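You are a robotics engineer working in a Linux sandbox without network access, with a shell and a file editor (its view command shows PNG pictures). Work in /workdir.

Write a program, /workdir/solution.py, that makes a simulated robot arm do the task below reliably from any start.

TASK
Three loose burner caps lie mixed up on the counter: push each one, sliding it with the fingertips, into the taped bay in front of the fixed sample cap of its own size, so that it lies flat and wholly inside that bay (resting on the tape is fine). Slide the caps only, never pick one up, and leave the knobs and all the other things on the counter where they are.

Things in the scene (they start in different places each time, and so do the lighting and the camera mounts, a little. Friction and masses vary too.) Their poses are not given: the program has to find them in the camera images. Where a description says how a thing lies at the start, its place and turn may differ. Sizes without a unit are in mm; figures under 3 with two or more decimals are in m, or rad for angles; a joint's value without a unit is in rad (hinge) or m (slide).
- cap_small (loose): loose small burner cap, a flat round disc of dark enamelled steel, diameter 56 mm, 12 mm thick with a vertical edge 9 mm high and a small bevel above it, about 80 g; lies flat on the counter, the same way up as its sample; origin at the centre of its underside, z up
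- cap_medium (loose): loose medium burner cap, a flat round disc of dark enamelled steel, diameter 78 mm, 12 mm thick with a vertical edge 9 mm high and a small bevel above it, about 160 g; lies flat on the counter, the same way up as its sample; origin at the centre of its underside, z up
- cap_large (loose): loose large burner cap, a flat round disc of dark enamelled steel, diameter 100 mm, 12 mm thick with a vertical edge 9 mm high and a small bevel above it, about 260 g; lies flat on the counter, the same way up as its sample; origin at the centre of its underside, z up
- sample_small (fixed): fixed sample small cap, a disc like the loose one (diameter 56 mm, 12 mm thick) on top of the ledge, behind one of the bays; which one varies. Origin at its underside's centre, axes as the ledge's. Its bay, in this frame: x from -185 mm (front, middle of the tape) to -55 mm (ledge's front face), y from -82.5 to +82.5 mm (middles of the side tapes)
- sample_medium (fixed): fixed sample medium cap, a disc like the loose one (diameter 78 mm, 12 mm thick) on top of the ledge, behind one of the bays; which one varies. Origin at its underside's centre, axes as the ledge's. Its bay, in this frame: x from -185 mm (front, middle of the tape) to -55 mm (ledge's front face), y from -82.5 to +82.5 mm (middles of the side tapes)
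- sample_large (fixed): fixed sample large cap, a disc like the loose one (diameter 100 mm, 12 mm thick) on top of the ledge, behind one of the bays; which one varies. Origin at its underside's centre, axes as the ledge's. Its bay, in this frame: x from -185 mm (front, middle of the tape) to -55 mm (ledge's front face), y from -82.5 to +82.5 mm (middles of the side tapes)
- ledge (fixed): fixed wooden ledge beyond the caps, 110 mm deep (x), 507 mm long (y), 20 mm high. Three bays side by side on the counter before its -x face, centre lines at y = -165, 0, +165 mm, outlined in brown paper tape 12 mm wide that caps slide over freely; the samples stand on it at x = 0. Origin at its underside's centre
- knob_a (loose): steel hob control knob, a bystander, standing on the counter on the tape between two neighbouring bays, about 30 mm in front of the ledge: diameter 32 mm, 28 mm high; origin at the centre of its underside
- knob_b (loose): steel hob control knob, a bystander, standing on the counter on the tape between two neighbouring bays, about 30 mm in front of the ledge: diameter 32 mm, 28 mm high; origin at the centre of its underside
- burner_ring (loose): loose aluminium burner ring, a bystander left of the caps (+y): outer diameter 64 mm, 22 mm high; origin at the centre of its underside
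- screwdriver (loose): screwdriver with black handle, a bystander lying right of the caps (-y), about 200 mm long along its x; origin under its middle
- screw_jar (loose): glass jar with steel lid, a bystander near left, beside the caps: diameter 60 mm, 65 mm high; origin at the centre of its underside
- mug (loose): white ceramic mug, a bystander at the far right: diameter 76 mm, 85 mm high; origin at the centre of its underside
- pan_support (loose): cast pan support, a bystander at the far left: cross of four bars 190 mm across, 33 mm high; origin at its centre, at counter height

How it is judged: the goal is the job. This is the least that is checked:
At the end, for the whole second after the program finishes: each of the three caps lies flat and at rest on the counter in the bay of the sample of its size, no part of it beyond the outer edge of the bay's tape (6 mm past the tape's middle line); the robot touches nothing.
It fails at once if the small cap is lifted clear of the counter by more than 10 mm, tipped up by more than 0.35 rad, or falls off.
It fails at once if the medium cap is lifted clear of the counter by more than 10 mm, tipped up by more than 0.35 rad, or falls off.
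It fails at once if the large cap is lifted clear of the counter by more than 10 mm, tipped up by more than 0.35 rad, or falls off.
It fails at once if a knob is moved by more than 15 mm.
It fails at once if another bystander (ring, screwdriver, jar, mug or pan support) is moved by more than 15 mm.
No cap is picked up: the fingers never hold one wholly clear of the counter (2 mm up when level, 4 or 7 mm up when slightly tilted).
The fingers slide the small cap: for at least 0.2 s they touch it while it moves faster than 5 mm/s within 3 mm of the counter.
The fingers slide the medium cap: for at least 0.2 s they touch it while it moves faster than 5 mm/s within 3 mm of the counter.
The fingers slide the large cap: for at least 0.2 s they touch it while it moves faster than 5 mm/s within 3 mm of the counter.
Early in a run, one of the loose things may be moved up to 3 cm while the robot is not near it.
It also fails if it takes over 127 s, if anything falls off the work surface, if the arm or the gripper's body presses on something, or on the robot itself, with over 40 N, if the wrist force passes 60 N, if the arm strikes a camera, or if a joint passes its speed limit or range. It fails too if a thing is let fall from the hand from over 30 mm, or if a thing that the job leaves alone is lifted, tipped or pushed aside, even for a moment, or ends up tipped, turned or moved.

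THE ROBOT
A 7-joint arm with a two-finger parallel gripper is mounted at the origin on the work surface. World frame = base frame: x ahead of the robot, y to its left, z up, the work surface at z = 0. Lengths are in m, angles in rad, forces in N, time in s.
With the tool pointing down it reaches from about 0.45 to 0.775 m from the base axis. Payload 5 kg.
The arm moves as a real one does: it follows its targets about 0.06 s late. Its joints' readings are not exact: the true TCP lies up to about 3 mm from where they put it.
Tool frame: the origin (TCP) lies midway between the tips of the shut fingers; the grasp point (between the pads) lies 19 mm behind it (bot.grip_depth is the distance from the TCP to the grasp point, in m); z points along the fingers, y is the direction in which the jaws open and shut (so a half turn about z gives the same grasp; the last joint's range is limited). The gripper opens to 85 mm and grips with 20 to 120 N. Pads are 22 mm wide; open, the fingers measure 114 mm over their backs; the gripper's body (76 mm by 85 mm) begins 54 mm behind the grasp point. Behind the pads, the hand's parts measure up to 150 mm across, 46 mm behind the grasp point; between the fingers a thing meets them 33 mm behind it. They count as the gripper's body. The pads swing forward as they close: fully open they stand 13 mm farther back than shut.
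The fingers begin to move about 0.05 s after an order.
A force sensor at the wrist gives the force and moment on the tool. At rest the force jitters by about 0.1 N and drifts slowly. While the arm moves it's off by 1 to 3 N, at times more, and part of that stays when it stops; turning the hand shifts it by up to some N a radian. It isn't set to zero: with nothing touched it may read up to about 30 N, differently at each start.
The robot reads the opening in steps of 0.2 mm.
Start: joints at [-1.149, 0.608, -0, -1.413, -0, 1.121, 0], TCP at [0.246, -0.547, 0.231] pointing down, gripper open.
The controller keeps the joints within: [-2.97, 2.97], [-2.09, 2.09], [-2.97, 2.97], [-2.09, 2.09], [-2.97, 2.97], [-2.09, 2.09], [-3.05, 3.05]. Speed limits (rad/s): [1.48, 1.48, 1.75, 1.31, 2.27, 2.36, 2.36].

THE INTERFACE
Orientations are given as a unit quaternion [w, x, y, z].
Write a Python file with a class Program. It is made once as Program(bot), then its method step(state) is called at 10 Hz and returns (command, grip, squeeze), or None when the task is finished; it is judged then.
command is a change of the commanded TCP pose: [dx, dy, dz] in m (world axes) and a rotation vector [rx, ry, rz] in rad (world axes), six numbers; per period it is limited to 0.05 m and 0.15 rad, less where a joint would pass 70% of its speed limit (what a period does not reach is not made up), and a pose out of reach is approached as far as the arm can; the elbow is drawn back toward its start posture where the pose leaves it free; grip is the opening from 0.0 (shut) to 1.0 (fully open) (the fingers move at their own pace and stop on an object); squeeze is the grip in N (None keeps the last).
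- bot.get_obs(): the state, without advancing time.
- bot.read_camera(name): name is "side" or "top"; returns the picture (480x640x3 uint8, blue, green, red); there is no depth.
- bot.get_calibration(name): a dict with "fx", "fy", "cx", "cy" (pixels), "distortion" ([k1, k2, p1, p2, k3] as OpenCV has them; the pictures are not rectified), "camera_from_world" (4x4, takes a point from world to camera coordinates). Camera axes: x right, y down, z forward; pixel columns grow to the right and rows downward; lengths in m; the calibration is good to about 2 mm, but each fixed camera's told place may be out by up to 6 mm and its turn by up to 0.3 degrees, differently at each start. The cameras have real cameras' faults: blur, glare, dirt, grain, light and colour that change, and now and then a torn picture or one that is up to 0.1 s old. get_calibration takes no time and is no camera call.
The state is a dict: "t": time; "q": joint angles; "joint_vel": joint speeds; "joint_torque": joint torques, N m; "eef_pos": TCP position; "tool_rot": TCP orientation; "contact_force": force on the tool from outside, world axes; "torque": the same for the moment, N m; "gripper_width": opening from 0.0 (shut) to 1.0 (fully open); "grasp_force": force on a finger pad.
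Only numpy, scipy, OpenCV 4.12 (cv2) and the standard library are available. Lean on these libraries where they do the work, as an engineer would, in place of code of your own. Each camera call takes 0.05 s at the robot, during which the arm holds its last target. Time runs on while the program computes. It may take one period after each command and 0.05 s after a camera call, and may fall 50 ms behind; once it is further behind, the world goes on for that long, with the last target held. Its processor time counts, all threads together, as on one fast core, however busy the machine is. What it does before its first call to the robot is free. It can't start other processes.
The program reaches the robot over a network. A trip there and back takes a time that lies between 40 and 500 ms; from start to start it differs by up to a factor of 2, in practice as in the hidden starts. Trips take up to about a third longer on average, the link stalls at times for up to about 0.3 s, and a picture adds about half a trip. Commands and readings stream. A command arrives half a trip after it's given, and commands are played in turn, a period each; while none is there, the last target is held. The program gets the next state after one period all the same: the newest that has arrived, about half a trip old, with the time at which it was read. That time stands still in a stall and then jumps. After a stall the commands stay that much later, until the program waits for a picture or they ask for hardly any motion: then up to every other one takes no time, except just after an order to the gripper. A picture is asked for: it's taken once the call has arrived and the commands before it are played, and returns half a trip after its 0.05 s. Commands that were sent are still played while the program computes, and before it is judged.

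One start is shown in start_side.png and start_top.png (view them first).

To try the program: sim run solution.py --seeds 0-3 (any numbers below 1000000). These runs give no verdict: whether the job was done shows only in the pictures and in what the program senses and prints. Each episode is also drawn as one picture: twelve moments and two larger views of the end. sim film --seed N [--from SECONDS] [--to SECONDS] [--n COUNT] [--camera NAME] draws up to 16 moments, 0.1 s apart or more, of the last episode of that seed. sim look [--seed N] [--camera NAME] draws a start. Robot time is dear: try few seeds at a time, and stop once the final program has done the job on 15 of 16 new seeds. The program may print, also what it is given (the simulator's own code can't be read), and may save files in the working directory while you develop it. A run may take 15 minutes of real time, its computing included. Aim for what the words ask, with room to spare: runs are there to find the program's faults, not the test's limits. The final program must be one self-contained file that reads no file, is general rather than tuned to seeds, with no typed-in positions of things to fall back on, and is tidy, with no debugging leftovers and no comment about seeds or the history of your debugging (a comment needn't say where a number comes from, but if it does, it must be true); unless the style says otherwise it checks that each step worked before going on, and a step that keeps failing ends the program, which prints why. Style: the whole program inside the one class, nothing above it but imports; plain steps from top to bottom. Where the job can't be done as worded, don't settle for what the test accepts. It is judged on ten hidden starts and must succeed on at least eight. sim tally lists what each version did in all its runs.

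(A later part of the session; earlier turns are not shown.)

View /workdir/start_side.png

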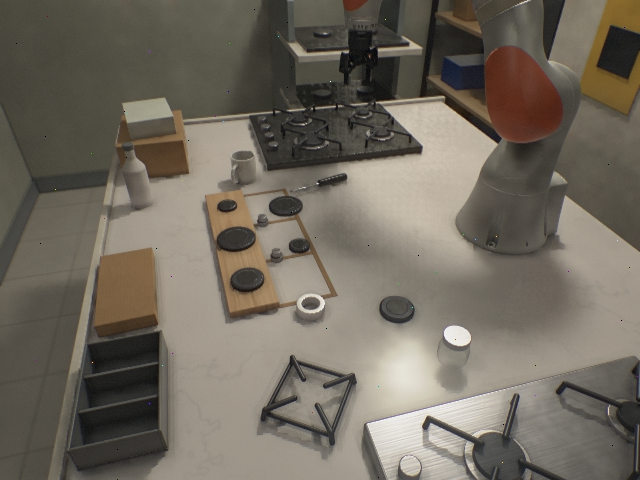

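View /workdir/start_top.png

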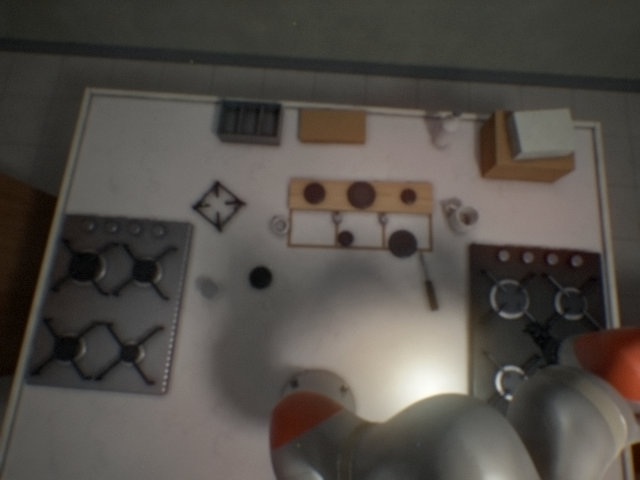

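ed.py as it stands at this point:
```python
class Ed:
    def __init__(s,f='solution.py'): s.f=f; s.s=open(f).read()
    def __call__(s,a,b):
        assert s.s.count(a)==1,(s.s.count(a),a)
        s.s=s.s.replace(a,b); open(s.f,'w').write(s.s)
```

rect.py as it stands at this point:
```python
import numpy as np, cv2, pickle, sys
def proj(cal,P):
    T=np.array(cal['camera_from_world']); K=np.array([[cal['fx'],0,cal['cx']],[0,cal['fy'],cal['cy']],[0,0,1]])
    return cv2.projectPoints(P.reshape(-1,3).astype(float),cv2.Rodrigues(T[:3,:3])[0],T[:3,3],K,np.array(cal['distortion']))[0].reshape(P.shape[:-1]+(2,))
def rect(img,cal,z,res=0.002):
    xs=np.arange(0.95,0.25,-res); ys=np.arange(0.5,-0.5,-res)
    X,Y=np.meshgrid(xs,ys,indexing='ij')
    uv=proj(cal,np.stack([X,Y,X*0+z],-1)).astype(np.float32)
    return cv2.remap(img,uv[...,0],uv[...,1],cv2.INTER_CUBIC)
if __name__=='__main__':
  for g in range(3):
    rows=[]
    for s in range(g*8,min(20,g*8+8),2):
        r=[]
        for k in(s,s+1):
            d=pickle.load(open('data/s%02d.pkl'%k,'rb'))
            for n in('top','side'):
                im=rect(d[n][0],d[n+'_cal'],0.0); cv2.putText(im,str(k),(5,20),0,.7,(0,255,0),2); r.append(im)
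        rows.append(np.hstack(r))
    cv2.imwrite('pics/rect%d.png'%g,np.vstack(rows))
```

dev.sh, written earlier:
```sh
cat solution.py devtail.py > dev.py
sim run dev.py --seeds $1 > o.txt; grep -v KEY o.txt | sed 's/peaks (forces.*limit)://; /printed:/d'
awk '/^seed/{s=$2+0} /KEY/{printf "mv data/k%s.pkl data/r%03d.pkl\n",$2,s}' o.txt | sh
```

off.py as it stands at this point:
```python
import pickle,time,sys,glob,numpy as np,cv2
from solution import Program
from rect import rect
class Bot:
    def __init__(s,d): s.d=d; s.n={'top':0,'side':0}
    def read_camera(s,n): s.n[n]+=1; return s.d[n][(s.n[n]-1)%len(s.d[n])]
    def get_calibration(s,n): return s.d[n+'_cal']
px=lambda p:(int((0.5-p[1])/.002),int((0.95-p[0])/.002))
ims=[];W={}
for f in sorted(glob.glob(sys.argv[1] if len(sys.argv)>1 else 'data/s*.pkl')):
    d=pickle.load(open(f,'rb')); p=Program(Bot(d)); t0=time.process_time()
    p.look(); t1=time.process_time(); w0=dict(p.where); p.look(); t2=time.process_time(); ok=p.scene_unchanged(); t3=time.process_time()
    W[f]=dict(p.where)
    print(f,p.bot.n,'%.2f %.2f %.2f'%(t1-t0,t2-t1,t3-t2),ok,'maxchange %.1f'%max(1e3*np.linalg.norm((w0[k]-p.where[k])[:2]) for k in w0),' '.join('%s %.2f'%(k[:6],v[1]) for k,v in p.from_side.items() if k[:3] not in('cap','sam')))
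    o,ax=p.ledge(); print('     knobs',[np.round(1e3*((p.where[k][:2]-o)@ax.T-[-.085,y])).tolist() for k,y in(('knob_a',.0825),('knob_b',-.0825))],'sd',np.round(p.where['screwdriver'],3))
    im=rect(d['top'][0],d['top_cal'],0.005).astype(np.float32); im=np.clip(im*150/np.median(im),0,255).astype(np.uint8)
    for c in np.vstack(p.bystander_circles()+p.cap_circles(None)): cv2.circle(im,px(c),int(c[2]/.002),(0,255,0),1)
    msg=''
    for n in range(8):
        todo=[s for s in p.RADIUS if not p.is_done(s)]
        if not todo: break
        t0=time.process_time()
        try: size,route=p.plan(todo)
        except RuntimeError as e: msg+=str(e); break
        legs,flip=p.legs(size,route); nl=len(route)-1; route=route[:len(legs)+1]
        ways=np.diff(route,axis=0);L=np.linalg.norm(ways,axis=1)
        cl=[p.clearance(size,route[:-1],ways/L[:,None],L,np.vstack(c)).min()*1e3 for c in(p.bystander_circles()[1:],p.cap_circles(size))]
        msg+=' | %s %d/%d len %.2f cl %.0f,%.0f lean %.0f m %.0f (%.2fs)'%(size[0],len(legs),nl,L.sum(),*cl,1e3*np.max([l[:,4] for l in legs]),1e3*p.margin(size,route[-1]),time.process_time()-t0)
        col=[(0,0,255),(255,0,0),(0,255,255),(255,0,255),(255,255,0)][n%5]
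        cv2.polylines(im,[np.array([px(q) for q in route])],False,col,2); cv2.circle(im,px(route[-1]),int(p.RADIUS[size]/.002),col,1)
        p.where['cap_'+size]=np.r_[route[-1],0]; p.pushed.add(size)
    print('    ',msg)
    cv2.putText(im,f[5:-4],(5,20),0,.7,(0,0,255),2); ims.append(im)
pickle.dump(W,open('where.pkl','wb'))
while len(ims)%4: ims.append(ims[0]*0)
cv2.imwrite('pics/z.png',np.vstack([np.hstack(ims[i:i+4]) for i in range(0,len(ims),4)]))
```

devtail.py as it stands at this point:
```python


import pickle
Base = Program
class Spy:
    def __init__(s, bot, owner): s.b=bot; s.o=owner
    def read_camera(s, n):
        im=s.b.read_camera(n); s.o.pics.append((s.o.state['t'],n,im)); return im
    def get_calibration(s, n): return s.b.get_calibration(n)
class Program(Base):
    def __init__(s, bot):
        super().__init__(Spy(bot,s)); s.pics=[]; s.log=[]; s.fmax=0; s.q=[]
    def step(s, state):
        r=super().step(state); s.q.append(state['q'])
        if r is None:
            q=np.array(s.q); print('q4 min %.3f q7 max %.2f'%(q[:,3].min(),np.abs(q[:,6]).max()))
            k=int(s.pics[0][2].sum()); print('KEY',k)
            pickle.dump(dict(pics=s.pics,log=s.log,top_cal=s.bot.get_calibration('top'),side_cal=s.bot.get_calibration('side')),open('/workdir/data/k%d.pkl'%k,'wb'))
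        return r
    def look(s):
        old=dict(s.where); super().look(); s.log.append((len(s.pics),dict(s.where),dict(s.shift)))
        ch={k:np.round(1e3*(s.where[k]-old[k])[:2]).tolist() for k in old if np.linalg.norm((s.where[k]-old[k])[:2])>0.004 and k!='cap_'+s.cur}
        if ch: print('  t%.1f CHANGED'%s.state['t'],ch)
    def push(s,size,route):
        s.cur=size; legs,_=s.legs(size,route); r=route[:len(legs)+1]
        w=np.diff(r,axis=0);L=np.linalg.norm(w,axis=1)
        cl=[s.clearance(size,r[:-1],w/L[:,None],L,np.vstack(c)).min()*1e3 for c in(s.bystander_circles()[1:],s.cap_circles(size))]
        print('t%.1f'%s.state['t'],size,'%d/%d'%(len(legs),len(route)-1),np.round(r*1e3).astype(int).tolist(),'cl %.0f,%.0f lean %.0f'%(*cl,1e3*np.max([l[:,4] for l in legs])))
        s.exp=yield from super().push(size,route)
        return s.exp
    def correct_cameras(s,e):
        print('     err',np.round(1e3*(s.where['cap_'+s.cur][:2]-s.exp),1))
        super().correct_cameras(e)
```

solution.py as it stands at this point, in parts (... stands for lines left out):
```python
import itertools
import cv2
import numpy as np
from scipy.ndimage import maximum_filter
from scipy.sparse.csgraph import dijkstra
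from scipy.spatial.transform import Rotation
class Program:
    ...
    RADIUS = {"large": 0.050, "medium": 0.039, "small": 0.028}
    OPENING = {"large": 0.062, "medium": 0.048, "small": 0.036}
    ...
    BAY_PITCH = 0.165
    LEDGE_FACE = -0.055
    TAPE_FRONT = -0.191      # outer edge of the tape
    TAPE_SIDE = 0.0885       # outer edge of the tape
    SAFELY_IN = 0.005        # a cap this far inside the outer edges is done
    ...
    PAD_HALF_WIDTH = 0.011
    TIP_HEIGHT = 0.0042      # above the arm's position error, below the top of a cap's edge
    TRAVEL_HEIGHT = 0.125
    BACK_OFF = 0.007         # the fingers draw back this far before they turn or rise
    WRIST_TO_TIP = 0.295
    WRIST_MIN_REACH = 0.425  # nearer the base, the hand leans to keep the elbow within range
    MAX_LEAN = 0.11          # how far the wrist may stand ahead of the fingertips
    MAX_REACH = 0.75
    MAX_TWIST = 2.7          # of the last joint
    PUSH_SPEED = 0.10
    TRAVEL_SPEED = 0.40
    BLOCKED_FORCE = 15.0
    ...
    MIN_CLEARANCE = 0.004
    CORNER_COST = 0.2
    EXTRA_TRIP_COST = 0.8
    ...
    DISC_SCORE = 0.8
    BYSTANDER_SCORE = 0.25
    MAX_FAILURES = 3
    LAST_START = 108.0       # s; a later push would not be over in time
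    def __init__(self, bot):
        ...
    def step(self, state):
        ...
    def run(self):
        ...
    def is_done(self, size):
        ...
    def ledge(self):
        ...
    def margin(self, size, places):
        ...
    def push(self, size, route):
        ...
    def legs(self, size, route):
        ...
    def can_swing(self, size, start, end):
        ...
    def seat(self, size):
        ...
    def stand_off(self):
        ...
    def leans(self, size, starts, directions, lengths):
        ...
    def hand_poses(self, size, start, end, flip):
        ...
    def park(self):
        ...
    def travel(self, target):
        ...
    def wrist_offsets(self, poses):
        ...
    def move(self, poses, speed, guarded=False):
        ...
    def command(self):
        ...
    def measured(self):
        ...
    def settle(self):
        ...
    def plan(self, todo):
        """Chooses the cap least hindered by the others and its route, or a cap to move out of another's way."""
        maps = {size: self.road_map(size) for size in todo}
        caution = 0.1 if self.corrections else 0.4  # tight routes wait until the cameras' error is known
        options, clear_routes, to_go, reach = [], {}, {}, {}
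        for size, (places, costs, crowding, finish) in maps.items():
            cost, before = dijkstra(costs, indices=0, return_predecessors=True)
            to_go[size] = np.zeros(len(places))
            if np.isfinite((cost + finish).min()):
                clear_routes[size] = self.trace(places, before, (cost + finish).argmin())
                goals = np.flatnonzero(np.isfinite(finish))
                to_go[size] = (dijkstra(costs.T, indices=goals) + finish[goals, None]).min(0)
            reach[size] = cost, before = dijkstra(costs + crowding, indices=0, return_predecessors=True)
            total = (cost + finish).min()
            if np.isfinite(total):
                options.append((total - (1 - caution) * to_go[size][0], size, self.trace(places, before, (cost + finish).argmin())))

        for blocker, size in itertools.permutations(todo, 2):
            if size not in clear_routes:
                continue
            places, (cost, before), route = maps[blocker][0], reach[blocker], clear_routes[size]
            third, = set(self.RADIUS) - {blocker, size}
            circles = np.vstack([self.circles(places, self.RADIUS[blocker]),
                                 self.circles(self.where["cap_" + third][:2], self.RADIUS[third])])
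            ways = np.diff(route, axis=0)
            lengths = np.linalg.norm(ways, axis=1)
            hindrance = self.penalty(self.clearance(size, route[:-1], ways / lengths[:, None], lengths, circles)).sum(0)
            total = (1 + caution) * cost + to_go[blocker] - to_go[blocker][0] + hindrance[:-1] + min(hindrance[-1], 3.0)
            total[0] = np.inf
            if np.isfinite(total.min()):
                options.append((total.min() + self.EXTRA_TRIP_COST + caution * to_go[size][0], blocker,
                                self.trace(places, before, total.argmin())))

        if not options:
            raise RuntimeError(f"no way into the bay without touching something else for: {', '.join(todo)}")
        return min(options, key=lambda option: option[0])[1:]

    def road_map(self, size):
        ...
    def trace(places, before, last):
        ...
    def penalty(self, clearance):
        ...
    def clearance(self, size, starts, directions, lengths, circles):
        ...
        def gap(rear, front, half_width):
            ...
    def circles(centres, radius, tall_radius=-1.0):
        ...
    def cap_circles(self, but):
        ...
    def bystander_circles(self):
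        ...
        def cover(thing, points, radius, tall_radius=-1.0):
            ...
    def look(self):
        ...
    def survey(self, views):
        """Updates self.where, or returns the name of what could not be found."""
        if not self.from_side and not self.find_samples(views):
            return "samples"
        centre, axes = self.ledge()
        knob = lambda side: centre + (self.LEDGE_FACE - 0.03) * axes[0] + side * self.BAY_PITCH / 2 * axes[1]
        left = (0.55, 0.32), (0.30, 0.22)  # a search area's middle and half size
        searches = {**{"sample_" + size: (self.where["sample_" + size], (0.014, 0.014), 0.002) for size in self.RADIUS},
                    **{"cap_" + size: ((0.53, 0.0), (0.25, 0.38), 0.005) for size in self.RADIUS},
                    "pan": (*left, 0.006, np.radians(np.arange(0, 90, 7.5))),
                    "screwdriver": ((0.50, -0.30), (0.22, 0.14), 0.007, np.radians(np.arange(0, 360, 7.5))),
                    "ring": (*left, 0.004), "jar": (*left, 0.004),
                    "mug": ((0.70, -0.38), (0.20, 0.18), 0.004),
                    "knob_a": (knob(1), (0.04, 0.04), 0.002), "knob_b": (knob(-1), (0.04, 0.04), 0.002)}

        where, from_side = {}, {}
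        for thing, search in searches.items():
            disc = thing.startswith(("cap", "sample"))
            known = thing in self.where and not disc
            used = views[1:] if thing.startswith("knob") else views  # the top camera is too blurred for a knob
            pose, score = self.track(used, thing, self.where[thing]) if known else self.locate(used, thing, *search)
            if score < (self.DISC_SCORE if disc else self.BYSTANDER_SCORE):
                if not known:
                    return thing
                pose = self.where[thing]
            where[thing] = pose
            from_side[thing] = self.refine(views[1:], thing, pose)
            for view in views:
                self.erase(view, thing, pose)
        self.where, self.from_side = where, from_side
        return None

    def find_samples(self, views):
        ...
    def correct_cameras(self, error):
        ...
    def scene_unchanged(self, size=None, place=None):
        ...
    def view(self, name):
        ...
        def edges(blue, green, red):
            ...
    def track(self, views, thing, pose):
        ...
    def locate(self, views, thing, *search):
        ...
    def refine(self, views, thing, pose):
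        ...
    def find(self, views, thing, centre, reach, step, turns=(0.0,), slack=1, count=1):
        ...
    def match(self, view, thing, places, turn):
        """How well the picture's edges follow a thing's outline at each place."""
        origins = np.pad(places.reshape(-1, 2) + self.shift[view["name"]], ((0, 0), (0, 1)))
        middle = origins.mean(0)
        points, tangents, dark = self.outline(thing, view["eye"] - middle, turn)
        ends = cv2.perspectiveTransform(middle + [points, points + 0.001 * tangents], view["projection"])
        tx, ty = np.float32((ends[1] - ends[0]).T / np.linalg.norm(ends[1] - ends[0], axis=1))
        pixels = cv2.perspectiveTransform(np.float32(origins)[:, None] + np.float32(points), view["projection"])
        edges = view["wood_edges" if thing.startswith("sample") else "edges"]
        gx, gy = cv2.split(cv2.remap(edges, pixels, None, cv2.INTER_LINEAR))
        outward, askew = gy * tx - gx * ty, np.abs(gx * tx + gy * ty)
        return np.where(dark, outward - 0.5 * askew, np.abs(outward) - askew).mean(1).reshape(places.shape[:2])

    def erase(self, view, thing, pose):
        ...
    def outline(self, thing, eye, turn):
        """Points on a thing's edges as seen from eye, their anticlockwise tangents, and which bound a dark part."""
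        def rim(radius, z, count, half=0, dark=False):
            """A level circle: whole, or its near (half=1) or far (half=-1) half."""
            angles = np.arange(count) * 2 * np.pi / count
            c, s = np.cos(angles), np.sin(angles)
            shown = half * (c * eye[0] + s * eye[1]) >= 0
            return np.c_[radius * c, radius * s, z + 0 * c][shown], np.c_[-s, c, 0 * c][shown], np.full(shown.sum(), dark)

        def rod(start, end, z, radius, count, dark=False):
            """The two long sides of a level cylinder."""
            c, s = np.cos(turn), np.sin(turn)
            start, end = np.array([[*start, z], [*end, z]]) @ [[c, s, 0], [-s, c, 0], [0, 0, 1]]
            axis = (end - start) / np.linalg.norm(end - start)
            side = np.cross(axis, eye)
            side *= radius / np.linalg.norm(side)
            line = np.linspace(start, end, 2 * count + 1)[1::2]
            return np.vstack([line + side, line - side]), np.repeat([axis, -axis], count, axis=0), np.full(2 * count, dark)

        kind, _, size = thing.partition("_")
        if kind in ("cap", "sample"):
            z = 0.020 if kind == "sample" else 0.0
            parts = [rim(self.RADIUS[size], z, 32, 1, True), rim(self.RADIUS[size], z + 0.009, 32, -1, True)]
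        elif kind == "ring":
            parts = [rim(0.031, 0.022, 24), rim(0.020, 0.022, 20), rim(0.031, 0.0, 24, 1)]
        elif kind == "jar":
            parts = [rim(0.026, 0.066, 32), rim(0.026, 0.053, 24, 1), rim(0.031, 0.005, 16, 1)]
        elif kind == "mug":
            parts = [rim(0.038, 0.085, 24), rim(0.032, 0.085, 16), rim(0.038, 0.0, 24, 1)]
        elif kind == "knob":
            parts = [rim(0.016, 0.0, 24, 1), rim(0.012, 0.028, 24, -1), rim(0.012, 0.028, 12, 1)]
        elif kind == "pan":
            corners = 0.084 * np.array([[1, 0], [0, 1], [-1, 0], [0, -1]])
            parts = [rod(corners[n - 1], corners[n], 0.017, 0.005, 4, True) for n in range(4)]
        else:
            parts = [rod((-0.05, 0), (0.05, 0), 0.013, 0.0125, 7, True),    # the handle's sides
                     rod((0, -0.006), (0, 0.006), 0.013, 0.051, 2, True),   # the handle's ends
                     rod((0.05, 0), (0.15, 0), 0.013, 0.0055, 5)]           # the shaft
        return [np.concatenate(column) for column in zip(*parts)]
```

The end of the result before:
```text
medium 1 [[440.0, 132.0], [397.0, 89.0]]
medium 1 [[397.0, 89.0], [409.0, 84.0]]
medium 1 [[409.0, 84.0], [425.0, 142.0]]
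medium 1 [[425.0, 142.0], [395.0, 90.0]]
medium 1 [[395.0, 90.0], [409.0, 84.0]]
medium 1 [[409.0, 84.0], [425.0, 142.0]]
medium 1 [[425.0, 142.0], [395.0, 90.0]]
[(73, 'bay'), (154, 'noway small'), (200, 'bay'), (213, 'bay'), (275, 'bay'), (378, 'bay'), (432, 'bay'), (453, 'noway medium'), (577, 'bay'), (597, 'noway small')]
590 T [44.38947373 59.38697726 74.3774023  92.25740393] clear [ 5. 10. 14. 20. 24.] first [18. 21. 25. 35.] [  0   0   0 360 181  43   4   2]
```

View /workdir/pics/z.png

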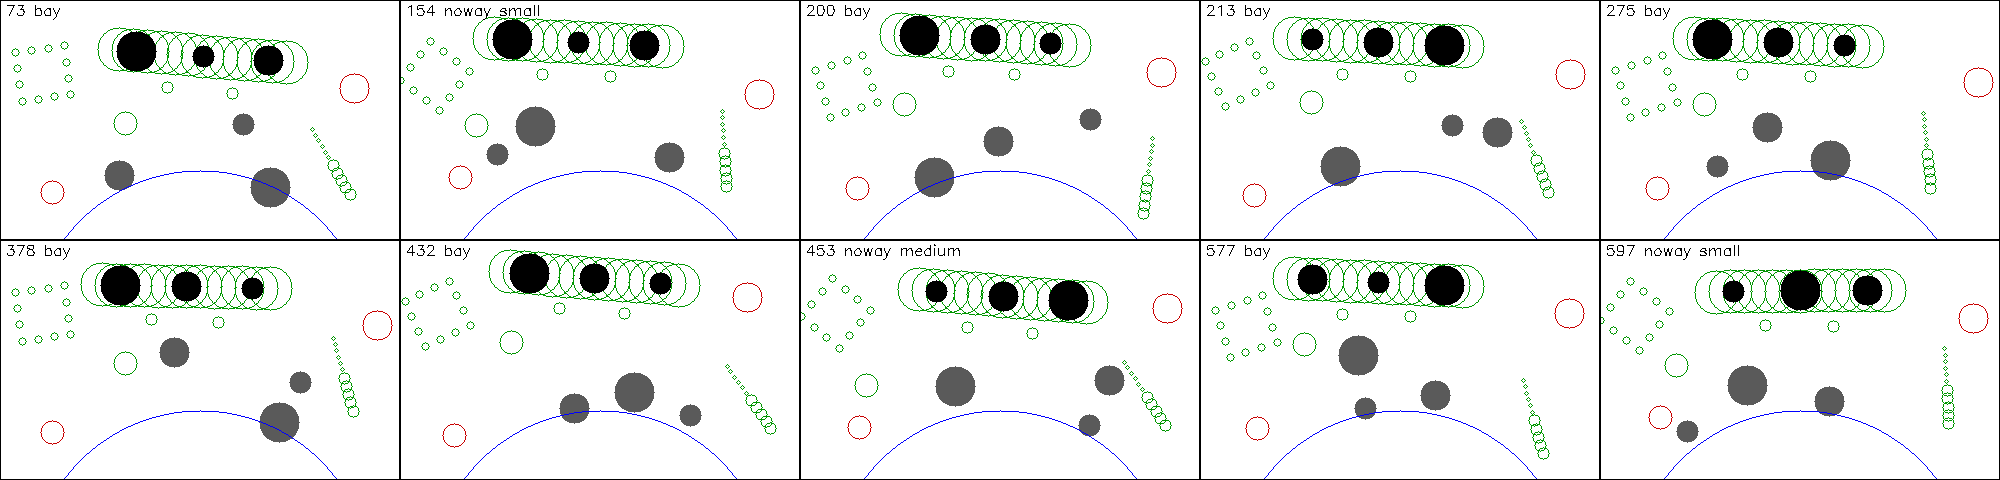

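```bash
cd /workdir; python3 - <<'E'
from ed import Ed
rep=Ed()
rep('''            total[0] = np.inf
''','''            total[hindrance[:-1] > hindrance[0] - self.CORNER_COST] = np.inf  # the move has to help
''')
E
cat > kn.py <<'E'
import pickle,numpy as np,cv2,glob
src=open('solution.py').read()
old='parts = [rim(0.016, 0.0, 24, 1), rim(0.012, 0.028, 24, -1), rim(0.012, 0.028, 12, 1)]'
exec(src.replace(old,'parts = [rim(*a) for a in M]'))
exec(open('off.py').read().split('px=')[0].split('from rect import rect')[1])
M=[(0.016, 0.0, 24, 1),(0.012, 0.028, 24, -1),(0.012, 0.028, 12, 1)]
D=[]
for f in sorted(glob.glob('data/[st]*.pkl')):
    d=pickle.load(open(f,'rb')); p=Program(Bot(d)); p.look()
    V=[p.view('top'),p.view('side')]
    for k,q in p.where.items():
        if 'knob' not in k:
            for v in V:p.erase(v,k,q)
    o,ax=p.ledge()
    for y in(.0825,-.0825): D.append((p,V,o+np.array([-.085,y])@ax))
def ev(ws):
    out=[]
    for p,V,c in D:
        g=np.arange(-.04,.0401,.002);P=np.stack(np.meshgrid(c[0]+g,c[1]+g,indexing='ij'),-1);r=np.abs(P-c).max(2)
        a,b=[p.match(v,'knob_a',P,0) for v in V]
        out.append([(lambda s:s[r<.0081].max()-s[r>.013].max())(w*a+(1-w)*b) for w in ws])
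    return np.round(np.sort(out,0)[:4].T,2).tolist()
for M in([(0.016, 0.0, 24, 1),(0.012, 0.028, 24, -1),(0.012, 0.028, 12, 1)],
  [(0.016, 0.0, 24, 1),(0.012, 0.028, 32, -1),(0.012, 0.028, 24, 1)],
  [(0.016, 0.0, 24, 1),(0.012, 0.028, 24, -1),(0.012, 0.028, 12, 1),(.016,.010,16,1)],
  [(0.016, 0.0, 24, 1),(0.012, 0.028, 32, -1),(0.012, 0.028, 12, 1),(.016,.010,16,0)],
  [(0.016, 0.0, 24, 1),(0.012, 0.028, 32, -1),(.016,.010,16,0)],
  [(0.016, 0.0, 24, 1),(0.012, 0.028, 32, -1)],
  [(0.016, 0.0, 24, 1),(0.013, 0.028, 32, -1),(.017,.008,12,0),(0.012, 0.028, 12, 1)]):
    print(M,'\n   ',ev([0,.25,.33,.5]))
E
python3 kn.py
```

```text
[(0.016, 0.0, 24, 1), (0.012, 0.028, 24, -1), (0.012, 0.028, 12, 1)] 
    [[-0.10999999940395355, -0.07000000029802322, 0.0, 0.10000000149011612], [0.0, 0.009999999776482582, 0.05999999865889549, 0.07000000029802322], [0.029999999329447746, 0.05000000074505806, 0.05999999865889549, 0.10000000149011612], [-0.009999999776482582, -0.009999999776482582, 0.019999999552965164, 0.029999999329447746]]
[(0.016, 0.0, 24, 1), (0.012, 0.028, 32, -1), (0.012, 0.028, 24, 1)] 
    [[0.0, 0.009999999776482582, 0.009999999776482582, 0.05000000074505806], [0.05999999865889549, 0.07999999821186066, 0.07999999821186066, 0.12999999523162842], [0.07999999821186066, 0.09000000357627869, 0.09000000357627869, 0.10000000149011612], [-0.09000000357627869, -0.019999999552965164, -0.019999999552965164, -0.009999999776482582]]
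[(0.016, 0.0, 24, 1), (0.012, 0.028, 24, -1), (0.012, 0.028, 12, 1), (0.016, 0.01, 16, 1)] 
    [[-0.33000001311302185, -0.25999999046325684, -0.23999999463558197, -0.1899999976158142], [-0.1599999964237213, -0.14000000059604645, -0.12999999523162842, -0.10999999940395355], [-0.15000000596046448, -0.09000000357627869, -0.09000000357627869, -0.07999999821186066], [-0.1599999964237213, -0.10999999940395355, -0.07999999821186066, -0.07000000029802322]]
[(0.016, 0.0, 24, 1), (0.012, 0.028, 32, -1), (0.012, 0.028, 12, 1), (0.016, 0.01, 16, 0)] 
    [[-0.25999999046325684, -0.14000000059604645, -0.11999999731779099, -0.10000000149011612], [-0.10000000149011612, -0.07999999821186066, -0.05999999865889549, -0.05999999865889549], [-0.10999999940395355, -0.05000000074505806, -0.05000000074505806, -0.029999999329447746], [-0.15000000596046448, -0.05999999865889549, -0.029999999329447746, -0.029999999329447746]]
[(0.016, 0.0, 24, 1), (0.012, 0.028, 32, -1), (0.016, 0.01, 16, 0)] 
    [[-0.46000000834465027, -0.3199999928474426, -0.28999999165534973, -0.2800000011920929], [-0.23000000417232513, -0.23000000417232513, -0.2199999988079071, -0.17000000178813934], [-0.2199999988079071, -0.1899999976158142, -0.15000000596046448, -0.12999999523162842], [-0.20999999344348907, -0.09000000357627869, -0.07999999821186066, -0.05000000074505806]]
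[(0.016, 0.0, 24, 1), (0.012, 0.028, 32, -1)] 
    [[-0.49000000953674316, -0.47999998927116394, -0.3199999928474426, -0.27000001072883606], [-0.3199999928474426, -0.23000000417232513, -0.17000000178813934, -0.1599999964237213], [-0.25999999046325684, -0.15000000596046448, -0.15000000596046448, -0.10999999940395355], [-0.14000000059604645, -0.11999999731779099, -0.05000000074505806, -0.05000000074505806]]
[(0.016, 0.0, 24, 1), (0.013, 0.028, 32, -1), (0.017, 0.008, 12, 0), (0.012, 0.028, 12, 1)] 
    [[-0.2199999988079071, -0.05999999865889549, -0.03999999910593033, -0.009999999776482582], [-0.05000000074505806, -0.019999999552965164, -0.0, 0.019999999552965164], [-0.019999999552965164, 0.0, 0.019999999552965164, 0.029999999329447746], [-0.05000000074505806, -0.019999999552965164, -0.019999999552965164, -0.019999999552965164]]
```

```bash
cd /workdir; python3 - <<'E'
from ed import Ed
rep=Ed()
rep('parts = [rim(0.016, 0.0, 24, 1), rim(0.012, 0.028, 24, -1), rim(0.012, 0.028, 12, 1)]','parts = [rim(0.016, 0.0, 24, 1), rim(0.012, 0.028, 28)]')
rep('used = views[1:] if thing.startswith("knob") else views  # the top camera is too blurred for a knob','used = views + views[1:] if thing.startswith("knob") else views  # the sharper side camera counts twice')
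rep=Ed('devtail.py')
rep(">0.004 and",">0.003 and")
rep("            k=int(","            a,b=s.log[0],s.log[-1]; print('moved',' '.join('%s %.0f'%(k[:6],1e3*np.linalg.norm((a[1][k]-b[1][k])[:2]+a[2]['top']-b[2]['top'])) for k in a[1] if k[:3] not in('cap','sam')),'sd turn %.0f'%np.degrees(a[1]['screwdriver'][2]-b[1]['screwdriver'][2]))\n            k=int(")
E
OPENBLAS_NUM_THREADS=1 python3 off.py 'data/[st]*.pkl' > o2.txt; grep knobs o2.txt | python3 -c "
import sys,re,numpy as np
A=np.array([eval(l.split('knobs')[1].split('sd')[0]) for l in sys.stdin]).reshape(-1,2);print(A.mean(0),A.std(0),np.sort(np.abs(A).max(1))[-8:])"; grep -c True o2.txt; grep -c 'no way' o2.txt; OPENBLAS_NUM_THREADS=1 python3 mc.py 2>&1 | tail; sh dev.sh 11,25,47,55
```

```text
[-0.16071429  0.1875    ] [3.11262857 2.586128  ] [5. 5. 6. 6. 6. 6. 6. 8.]
56
1
[(73, 'bay'), (154, 'noway small'), (200, 'bay'), (213, 'bay'), (275, 'bay'), (378, 'bay'), (432, 'bay'), (453, 'noway medium'), (577, 'bay'), (597, 'noway small')]
590 T [44.17318147 59.43271281 75.02362715 92.25740393] clear [ 5. 11. 14. 20. 24.] first [18. 21. 25. 35.] [  0   0   0 359 181  43   4   3]
seed 11: ran (70.75 s, 3.17 s of it while the program computed)
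   {'wrist_N': 7.98, 'joint_speed': 0.5}
    t0.0 small 1/1 [[440, 16], [564, -38]] cl 47,142 lean 35
    The cap_small is not where it was expected.
      t5.7 CHANGED {'screwdriver': [0.0, 3.0], 'mug': [-3.0, 0.0]}
    The push of the small cap did not go as planned.
    t5.7 small 1/1 [[446, -5], [564, -38]] cl 47,163 lean 31
      t14.8 CHANGED {'mug': [3.0, -2.0]}
         err [-0.3 -1.9]
    t14.8 medium 1/4 [[469, -256], [523, -232]] cl 7,131 lean 0
      t23.4 CHANGED {'screwdriver': [-3.0, 0.0], 'mug': [-3.0, 1.0]}
         err [-1.4 -1.3]
    t23.4 medium 2/3 [[523, -232], [374, -220], [486, 69]] cl 25,44 lean 0
         err [ 0.3 -0.2]
    t39.6 medium 1/1 [[486, 69], [577, 130]] cl 35,43 lean 0
      t49.2 CHANGED {'mug': [-1.0, -3.0]}
         err [-0.2 -0.6]
    t49.2 large 3/3 [[503, 239], [431, 140], [439, -158], [552, -221]] cl 36,36 lean 22
      t68.3 CHANGED {'mug': [1.0, 3.0]}
         err [0.2 0.2]
    Done. Inside the tape's outer edge by: large 18 mm, medium 29 mm, small 40 mm
    q4 min -2.052 q7 max 2.58
    moved pan 0 screwd 3 ring 0 jar 1 mug 3 knob_a 1 knob_b 2 sd turn 0
seed 25: ran (51.81 s, 2.54 s of it while the program computed)
   {'wrist_N': 8.47, 'joint_speed': 0.49}
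    t0.0 large 1/1 [[541, -4], [499, -46]] cl 40,35 lean 0
         err [-6.6  3.4]
    t10.1 small 1/1 [[498, 98], [617, 33]] cl 46,42 lean 0
         err [ 0.4 -2.2]
    t20.3 large 2/2 [[498, -45], [472, 136], [621, 210]] cl 32,51 lean 0
         err [ 0.4 -0.8]
    t36.4 medium 2/2 [[485, -248], [585, -196], [613, -145]] cl 6,110 lean 0
         err [ 0.  -1.4]
    Done. Inside the tape's outer edge by: large 19 mm, medium 29 mm, small 41 mm
    q4 min -2.011 q7 max 1.71
    moved pan 0 screwd 0 ring 0 jar 0 mug 1 knob_a 0 knob_b 1 sd turn 0
seed 47: ran (53.17 s, 2.74 s of it while the program computed)
   {'wrist_N': 7.8, 'joint_speed': 0.48}
    t0.0 small 1/1 [[453, 104], [638, 209]] cl 36,63 lean 11
    The cap_large is not where it was expected.
      t6.4 CHANGED {'cap_large': [-13.0, 14.0]}
    The push of the small cap did not go as planned.
    t6.4 small 1/1 [[454, 104], [637, 208]] cl 36,63 lean 10
      t17.8 CHANGED {'screwdriver': [3.0, 2.0]}
         err [1.8 4.5]
    t17.8 large 1/1 [[396, -118], [615, -134]] cl 39,265 lean 76
         err [-0.8  3.1]
    t27.7 medium 1/2 [[454, 255], [367, 186]] cl 12,93 lean 0
         err [4.6 0.6]
    t38.6 medium 1/1 [[370, 187], [624, 38]] cl 33,82 lean 74
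         err [-1.3  1.8]
    Done. Inside the tape's outer edge by: large 16 mm, medium 28 mm, small 40 mm
    q4 min -2.053 q7 max 0.79
    moved pan 0 screwd 2 ring 0 jar 0 mug 1 knob_a 0 knob_b 1 sd turn -7
seed 55: ran (58.24 s, 2.73 s of it while the program computed)
   {'wrist_N': 6.64, 'joint_speed': 0.5}
    t0.0 small 1/1 [[426, 106], [625, 168]] cl 46,75 lean 38
    The cap_small is not where it was expected.
    The push of the small cap did not go as planned.
    t6.2 small 1/1 [[422, 123], [625, 168]] cl 46,82 lean 38
         err [-3.1 -1.2]
    t17.1 medium 2/2 [[593, 3], [530, -90], [614, -174]] cl 22,63 lean 0
         err [-0.6  1.7]
    t31.0 large 2/3 [[450, -255], [372, -283], [533, -25]] cl 33,57 lean 0
         err [ 1.8 -0.7]
    t47.0 large 1/1 [[534, -26], [621, 4]] cl 24,75 lean 0
      t55.9 CHANGED {'knob_a': [18.0, -10.0]}
         err [ 0.1 -0.8]
    Done. Inside the tape's outer edge by: large 18 mm, medium 29 mm, small 37 mm
    q4 min -2.051 q7 max 2.12
    moved pan 0 screwd 0 ring 0 jar 0 mug 0 knob_a 21 knob_b 1 sd turn 0
seed 11 drawn, picture: /workdir/pics/film_65_11.png
seed 25 drawn, picture: /workdir/pics/film_65_25.png
seed 47 drawn, picture: /workdir/pics/film_65_47.png
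seed 55 drawn, picture: /workdir/pics/film_65_55.png
4 run
```

```bash
cd /workdir; cat > cmp.py <<'E'
import pickle,numpy as np,cv2,sys
from solution import Program
from rect import proj
T=[]
for a in sys.argv[1:]:
    s,th=a.split(':');d=pickle.load(open('data/r%03d.pkl'%int(s),'rb'));p=Program(None)
    for n,w in(('top',22),('side',26)):
        w*=1 if 'knob' in th else 2;m=None
        Tm=d[n+'_cal']['camera_from_world'];eye=-Tm[:3,:3].T@Tm[:3,3]
        for k,wh,sh in(d['log'][0],d['log'][-1]):
            im=[x[2] for x in d['pics'][:k] if x[1]==n][-1]
            q=wh[th];o=np.r_[q[:2]+sh[n],0];U=proj(d[n+'_cal'],p.outline(th,eye-o,q[2])[0]+o)
            if m is None:m=U.mean(0)
            k=400/(2*w);M=np.array([[k,0,200-k*m[0]],[0,k,200-k*m[1]]])
            im=np.clip(im*(130/np.median(im[150:350,200:450])),0,255)
            im=cv2.warpAffine(im.astype(np.uint8),M,(400,400),flags=cv2.INTER_CUBIC)
            for u in U: cv2.circle(im,tuple(np.int32(M@np.r_[u,1]).tolist()),2,(0,255,0),-1)
            T.append(im)
cv2.imwrite('pics/z.png',np.vstack([np.hstack(T[i:i+4]) for i in range(0,len(T),4)]))
E
python3 cmp.py 55:knob_a 47:screwdriver 11:screwdriver
```

View /workdir/pics/z.png

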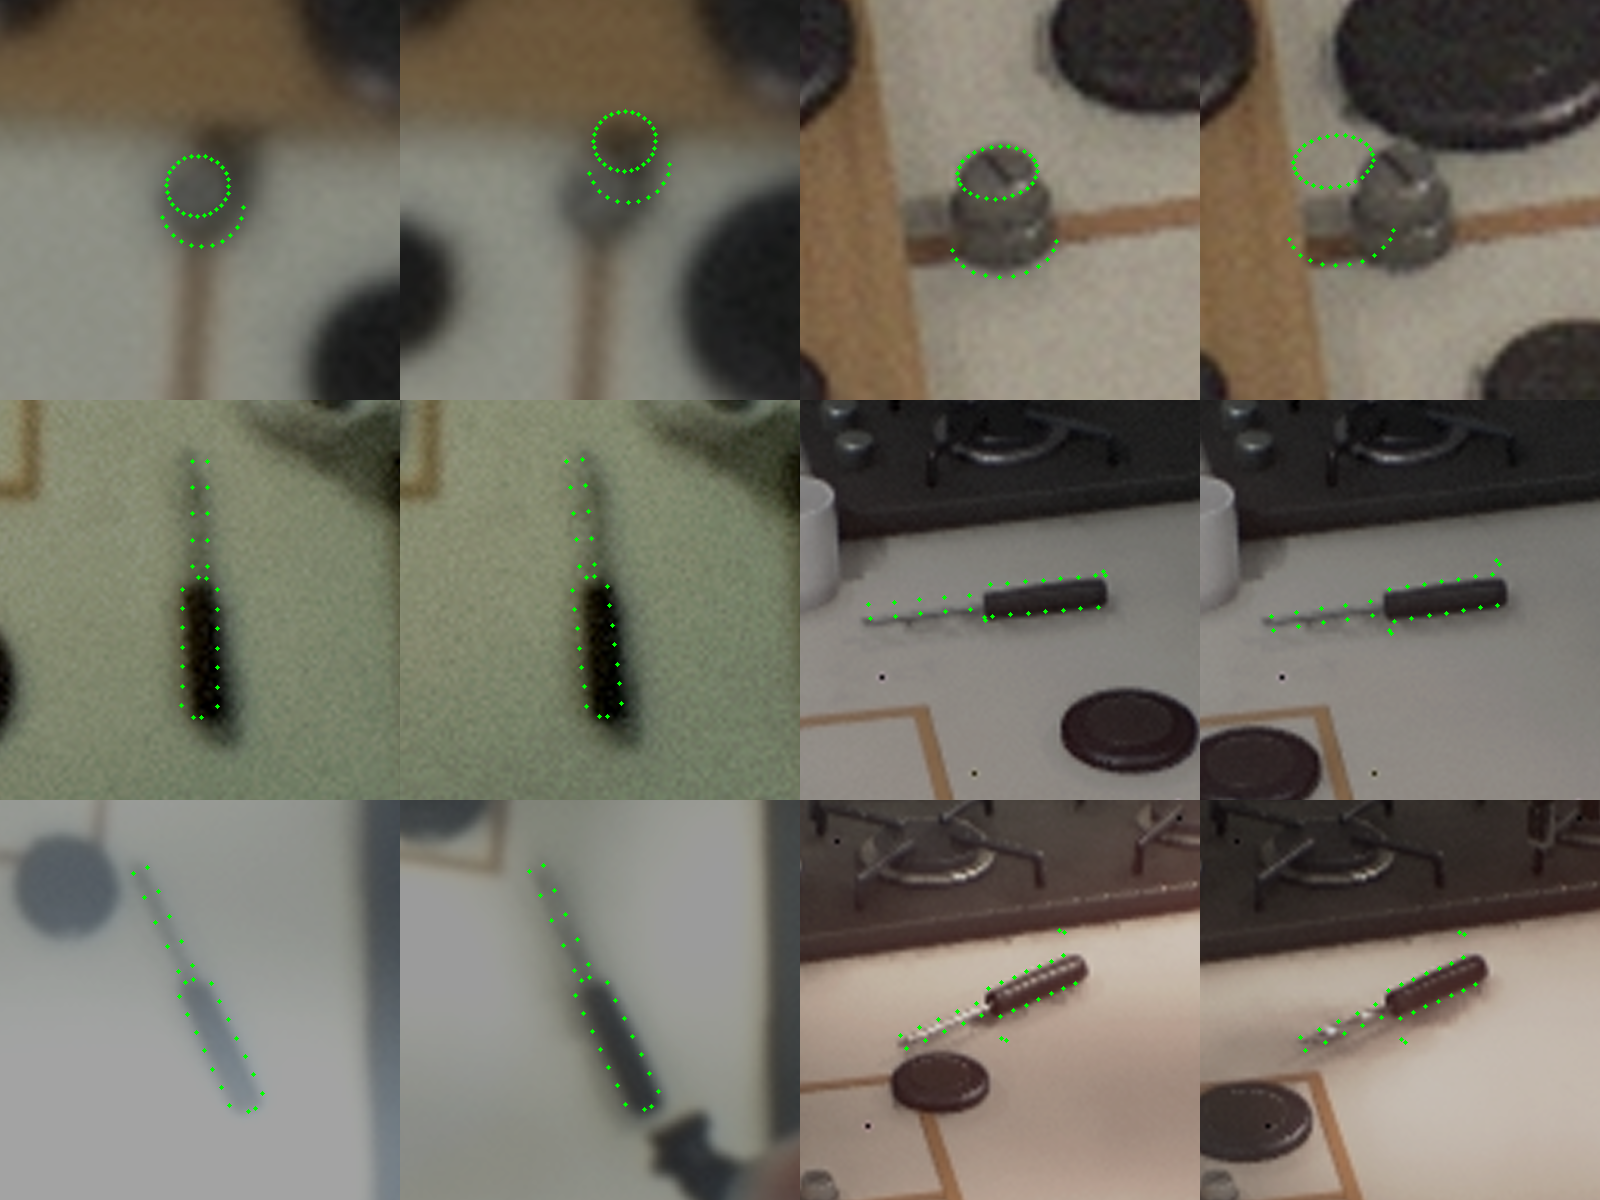

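```bash
cd /workdir; cat > sd.py <<'E'
import pickle,numpy as np,cv2,glob
src=open('solution.py').read()
a=src.index('            parts = [rod((-0.05, 0)');b=src.index('        return [np.concatenate(column)')
src=src[:a]+'''            parts = [rod((-0.05, 0), (0.05, 0), 0.013, M['rh'], M['nh'], 1), rod((0.055, 0), (0.148, 0), 0.013, M['rs'], M['ns'], M['mode'])]
            for e in (1,-1):
                q=rod((e*0.051, -e*0.008), (e*0.051, e*0.008), 0.013, 0.0, 2, 1); parts.append([x[:2] for x in q])
'''+src[b:]
src=src.replace('''        return np.where(dark, outward - 0.5 * askew, np.abs(outward) - askew).mean(1).reshape(places.shape[:2])''',
'''        if (dark==2).any(): outward[:,dark==2]*=np.sign(outward[:,dark==2].sum(1,keepdims=True))
        return np.where(dark, outward - 0.5 * askew, np.abs(outward) - askew).mean(1).reshape(places.shape[:2])''')
exec(src)
exec(open('off.py').read().split('px=')[0].split('from rect import rect')[1])
M=dict(rh=.0125,nh=7,rs=.0055,ns=5,mode=0)
D=[]
for f in sorted(glob.glob('data/[st]*.pkl')):
    d=pickle.load(open(f,'rb')); p=Program(Bot(d)); p.look()
    VV=[[p.view('top'),p.view('side')] for i in(0,1)]
    for V in VV:
      for k,q in p.where.items():
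        if k[:3] in('cap','sam'):
            for v in V:p.erase(v,k,q)
    D.append((p,VV,f))
tip=lambda q:q[:2]+.15*np.array([np.cos(q[2]),np.sin(q[2])])
def fit(p,V):
    q=p.where['screwdriver'];return p.find(V,'screwdriver',q,(.01,.01),.002,q[2]+np.radians(np.arange(-10,11)))[0]
for M in[dict(rh=rh,nh=nh,rs=rs,ns=ns,mode=m) for rh,nh,rs,ns,m in[(.0125,7,.0055,5,0),(.0125,7,.0055,5,2),(.0125,10,.0055,8,2),(.0125,10,.0045,8,2),(.0125,10,.007,8,2),(.0125,12,.0055,4,2)]]:
    R=[]
    for p,VV,f in D:
        a,b,t,s=fit(p,VV[0]),fit(p,VV[1]),fit(p,VV[0][:1]),fit(p,VV[0][1:])
        flip=p.find(VV[0],'screwdriver',a[0],(.01,.01),.002,a[0][2]+np.radians(np.arange(170,191)))[0][1]
        R.append([1e3*np.linalg.norm(tip(a[0])-tip(b[0])),1e3*np.linalg.norm(tip(t[0])-tip(s[0])),1e3*np.linalg.norm(tip(a[0])-tip(s[0])),-a[1],flip-a[1]])
    R=np.array(R);print(M,np.round(R.mean(0),2),np.round(np.percentile(R,90,axis=0),2),np.round(R.max(0),2))
E
python3 sd.py
```

```text
{'rh': 0.0125, 'nh': 7, 'rs': 0.0055, 'ns': 5, 'mode': 0} [ 0.37  7.32  3.59 -1.04 -0.26] [ 2.   13.77  5.85 -0.93 -0.17] [ 3.25 21.18 12.57 -0.79 -0.1 ]
{'rh': 0.0125, 'nh': 7, 'rs': 0.0055, 'ns': 5, 'mode': 2} [ 0.58  8.41  4.75 -1.05 -0.3 ] [ 2.62 17.06  8.66 -0.91 -0.17] [12.46 21.15 24.92 -0.84 -0.12]
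{'rh': 0.0125, 'nh': 10, 'rs': 0.0055, 'ns': 8, 'mode': 2} [ 0.34  8.41  4.23 -1.04 -0.33] [ 0.77 17.24  7.66 -0.9  -0.2 ] [ 7.23 21.15 24.92 -0.85 -0.14]
{'rh': 0.0125, 'nh': 10, 'rs': 0.0045, 'ns': 8, 'mode': 2} [ 0.29  8.23  3.83 -1.02 -0.31] [ 2.   16.42  6.49 -0.88 -0.18] [ 2.62 20.77 19.7  -0.83 -0.13]
{'rh': 0.0125, 'nh': 10, 'rs': 0.007, 'ns': 8, 'mode': 2} [ 0.43  9.43  6.   -1.04 -0.33] [ 2.31 18.04 11.38 -0.91 -0.22] [ 5.16 23.76 27.53 -0.84 -0.14]
{'rh': 0.0125, 'nh': 12, 'rs': 0.0055, 'ns': 4, 'mode': 2} [ 0.18  7.98  4.5  -1.12 -0.18] [ 0.   15.86  7.85 -1.02 -0.1 ] [ 2.62 23.76 13.09 -0.86 -0.07]
```

```bash
cd /workdir; sed -i '/^for M in\[/,$d' sd.py; cat >> sd.py <<'E'
from rect import proj
M=dict(rh=.0125,nh=8,rs=.0045,ns=8,mode=2)
R=[]
for p,VV,f in D:
    V=VV[0];M['mode']=0;j=fit(p,V+V[1:])[0];M['mode']=2;j2=fit(p,V+V[1:])[0];s=fit(p,V[1:])[0];t=fit(p,V[:1])[0]
    R.append((max(np.linalg.norm(tip(j)-tip(s)),np.linalg.norm(tip(j2)-tip(s))),p,f,j,j2,s,t))
print(np.round(1e3*np.sort([np.linalg.norm(tip(r[3])-tip(r[5])) for r in R])[::-1][:20]));print(np.round(1e3*np.sort([np.linalg.norm(tip(r[4])-tip(r[5])) for r in R])[::-1][:20]))
print(np.mean([tip(r[6])-tip(r[5]) for r in R],0))
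R.sort(key=lambda r:-r[0]);T=[]
for e,p,f,j,j2,s,t in R[:10]:
    d=p.bot.d
    for n in('top','side'):
        X,Y=np.meshgrid(s[0]+np.arange(.18,-.08,-.0005),s[1]+np.arange(.12,-.07,-.0005),indexing='ij')
        uv=proj(d[n+'_cal'],np.stack([X+p.shift[n][0],Y+p.shift[n][1],X*0+.013],-1)).astype(np.float32)
        im=np.mean(d[n],0).astype(np.float32);im=cv2.remap(im,uv[...,0],uv[...,1],cv2.INTER_CUBIC);im=np.clip(im*140/np.median(im),0,255).astype(np.uint8)
        px=lambda q:(int((s[1]+.12-q[1])/.0005),int((s[0]+.18-q[0])/.0005))
        for q,c in((j,(0,255,0)),(j2,(255,0,0)),(s,(0,0,255))): cv2.line(im,px(q),px(tip(q)),c,1)
        cv2.putText(im,f[5:8],(5,20),0,.7,(0,0,0),2);T.append(im[:520,:380])
cv2.imwrite('pics/z.png',cv2.resize(np.vstack([np.hstack(T[i:i+6]) for i in range(0,18,6)]),None,fx=.85,fy=.85,interpolation=cv2.INTER_AREA))
E
python3 sd.py
```

View /workdir/pics/z.png

```text
[22. 22. 12. 10.  6.  6.  5.  5.  4.  4.  3.  3.  3.  3.  3.  3.  3.  3.
  3.  3.]
[7. 7. 7. 6. 6. 6. 5. 5. 5. 5. 4. 3. 3. 3. 3. 3. 3. 3. 3. 3.]
[-0.00038418 -0.00564419]
```

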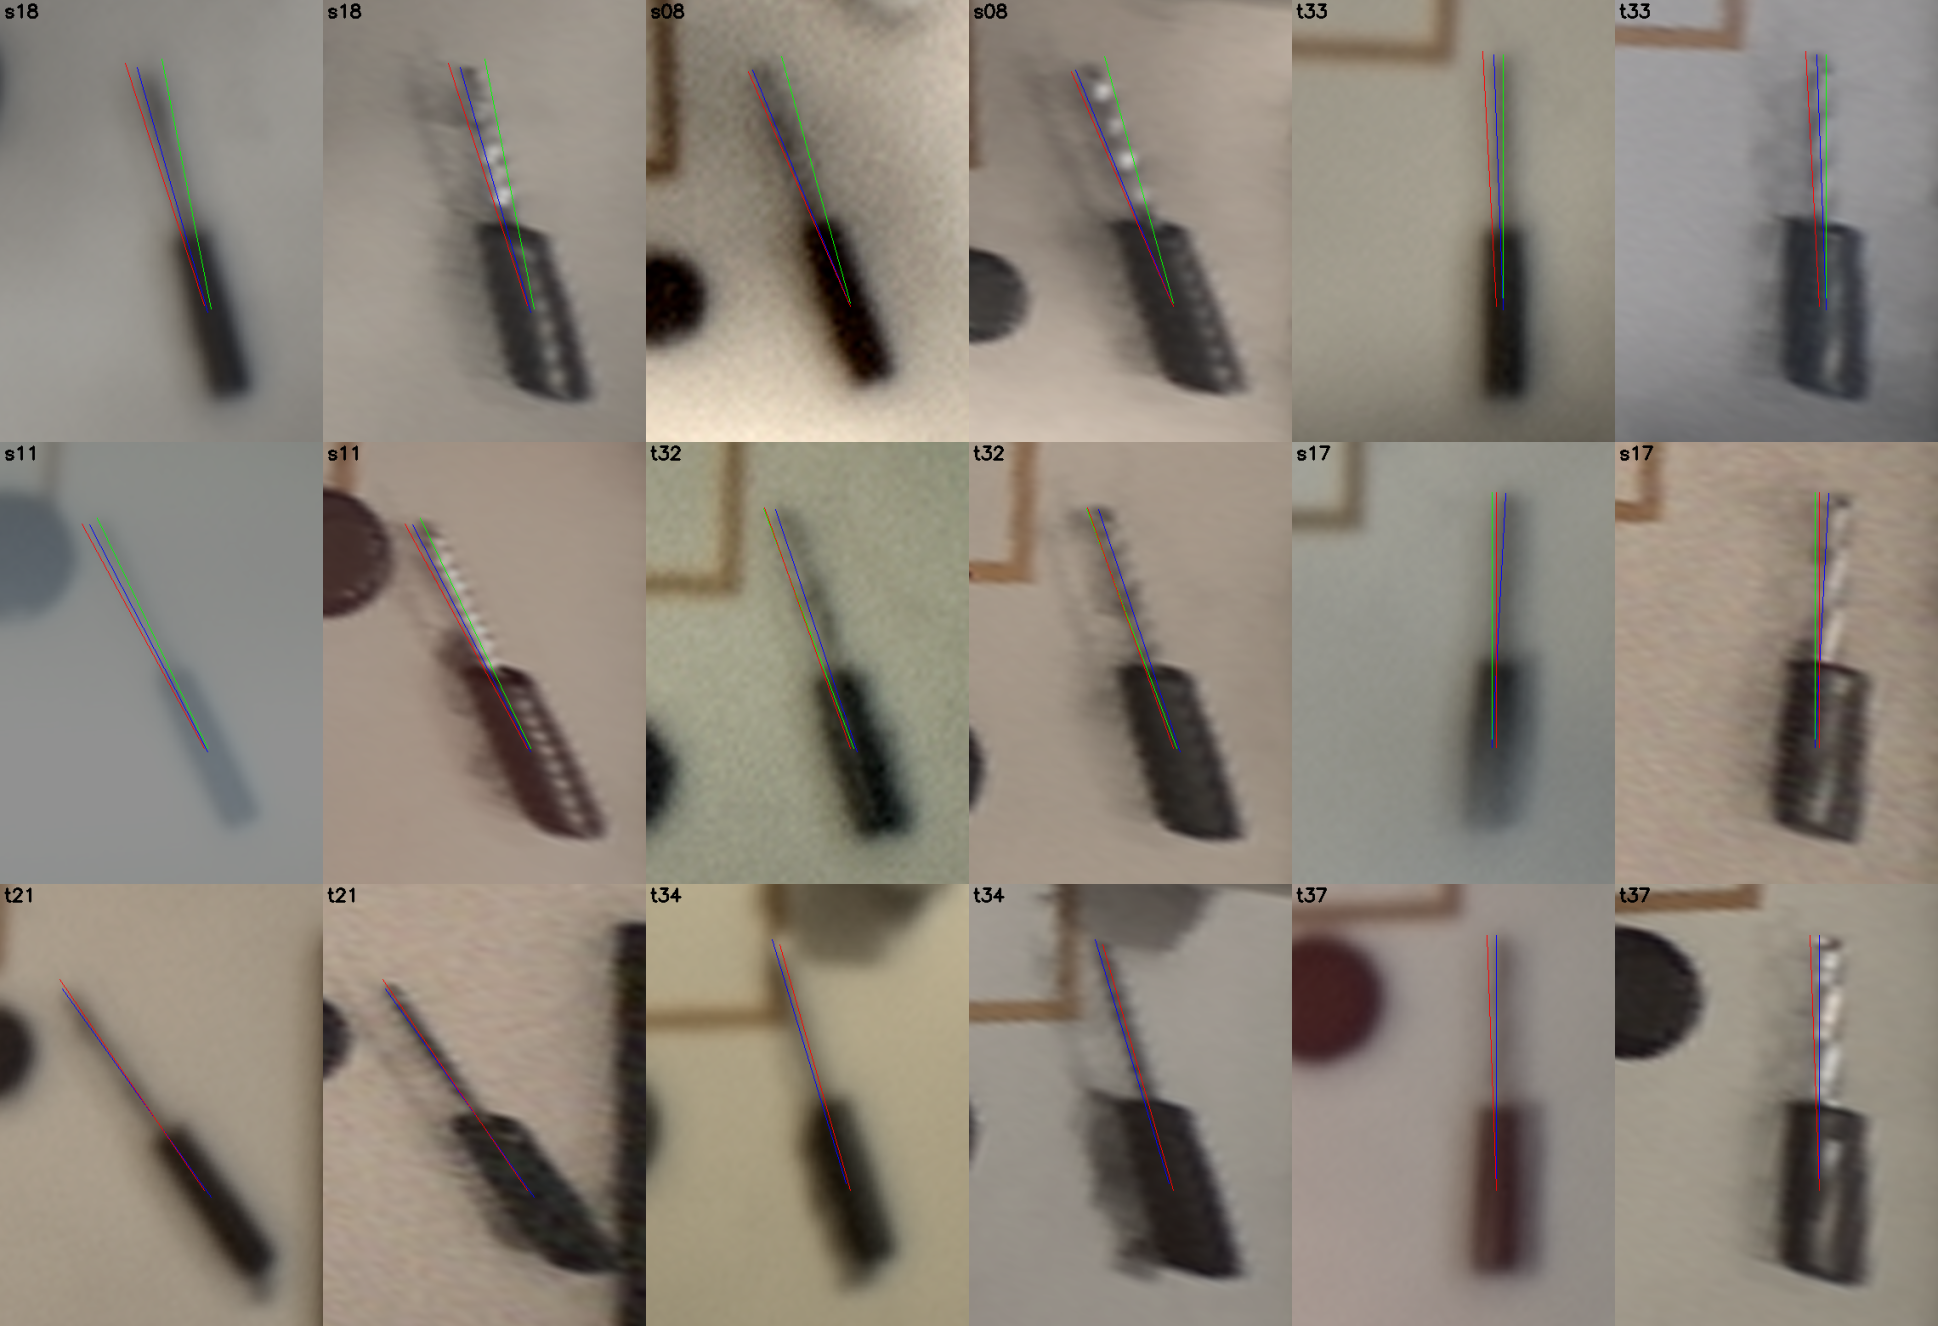

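```bash
cd /workdir; sed -i '/^from rect import proj/,$d' sd.py; cat >> sd.py <<'E'
M=dict(rh=.0125,nh=8,rs=.0045,ns=8,mode=2);R=[]
for p,VV,f in D:
    V=VV[0];V=V+V[1:];M['mode']=2;a=fit(p,V)[0];M['mode']=1;b,sc=fit(p,V)
    flip=p.find(V,'screwdriver',b,(.01,.01),.002,b[2]+np.radians(np.arange(170,191)))[0][1]
    R.append([1e3*(tip(b)-tip(a))[1],sc,sc-flip])
print(np.round(np.sort(R,0)[[0,1,2,3,-3,-2,-1]],2))
E
python3 sd.py
```

```text
[[-7.85  0.79  0.16]
 [-2.    0.82  0.18]
 [-0.6   0.86  0.2 ]
 [-0.55  0.87  0.2 ]
 [ 0.    1.17  0.52]
 [ 0.57  1.2   0.53]
 [ 2.    1.22  0.55]]
```

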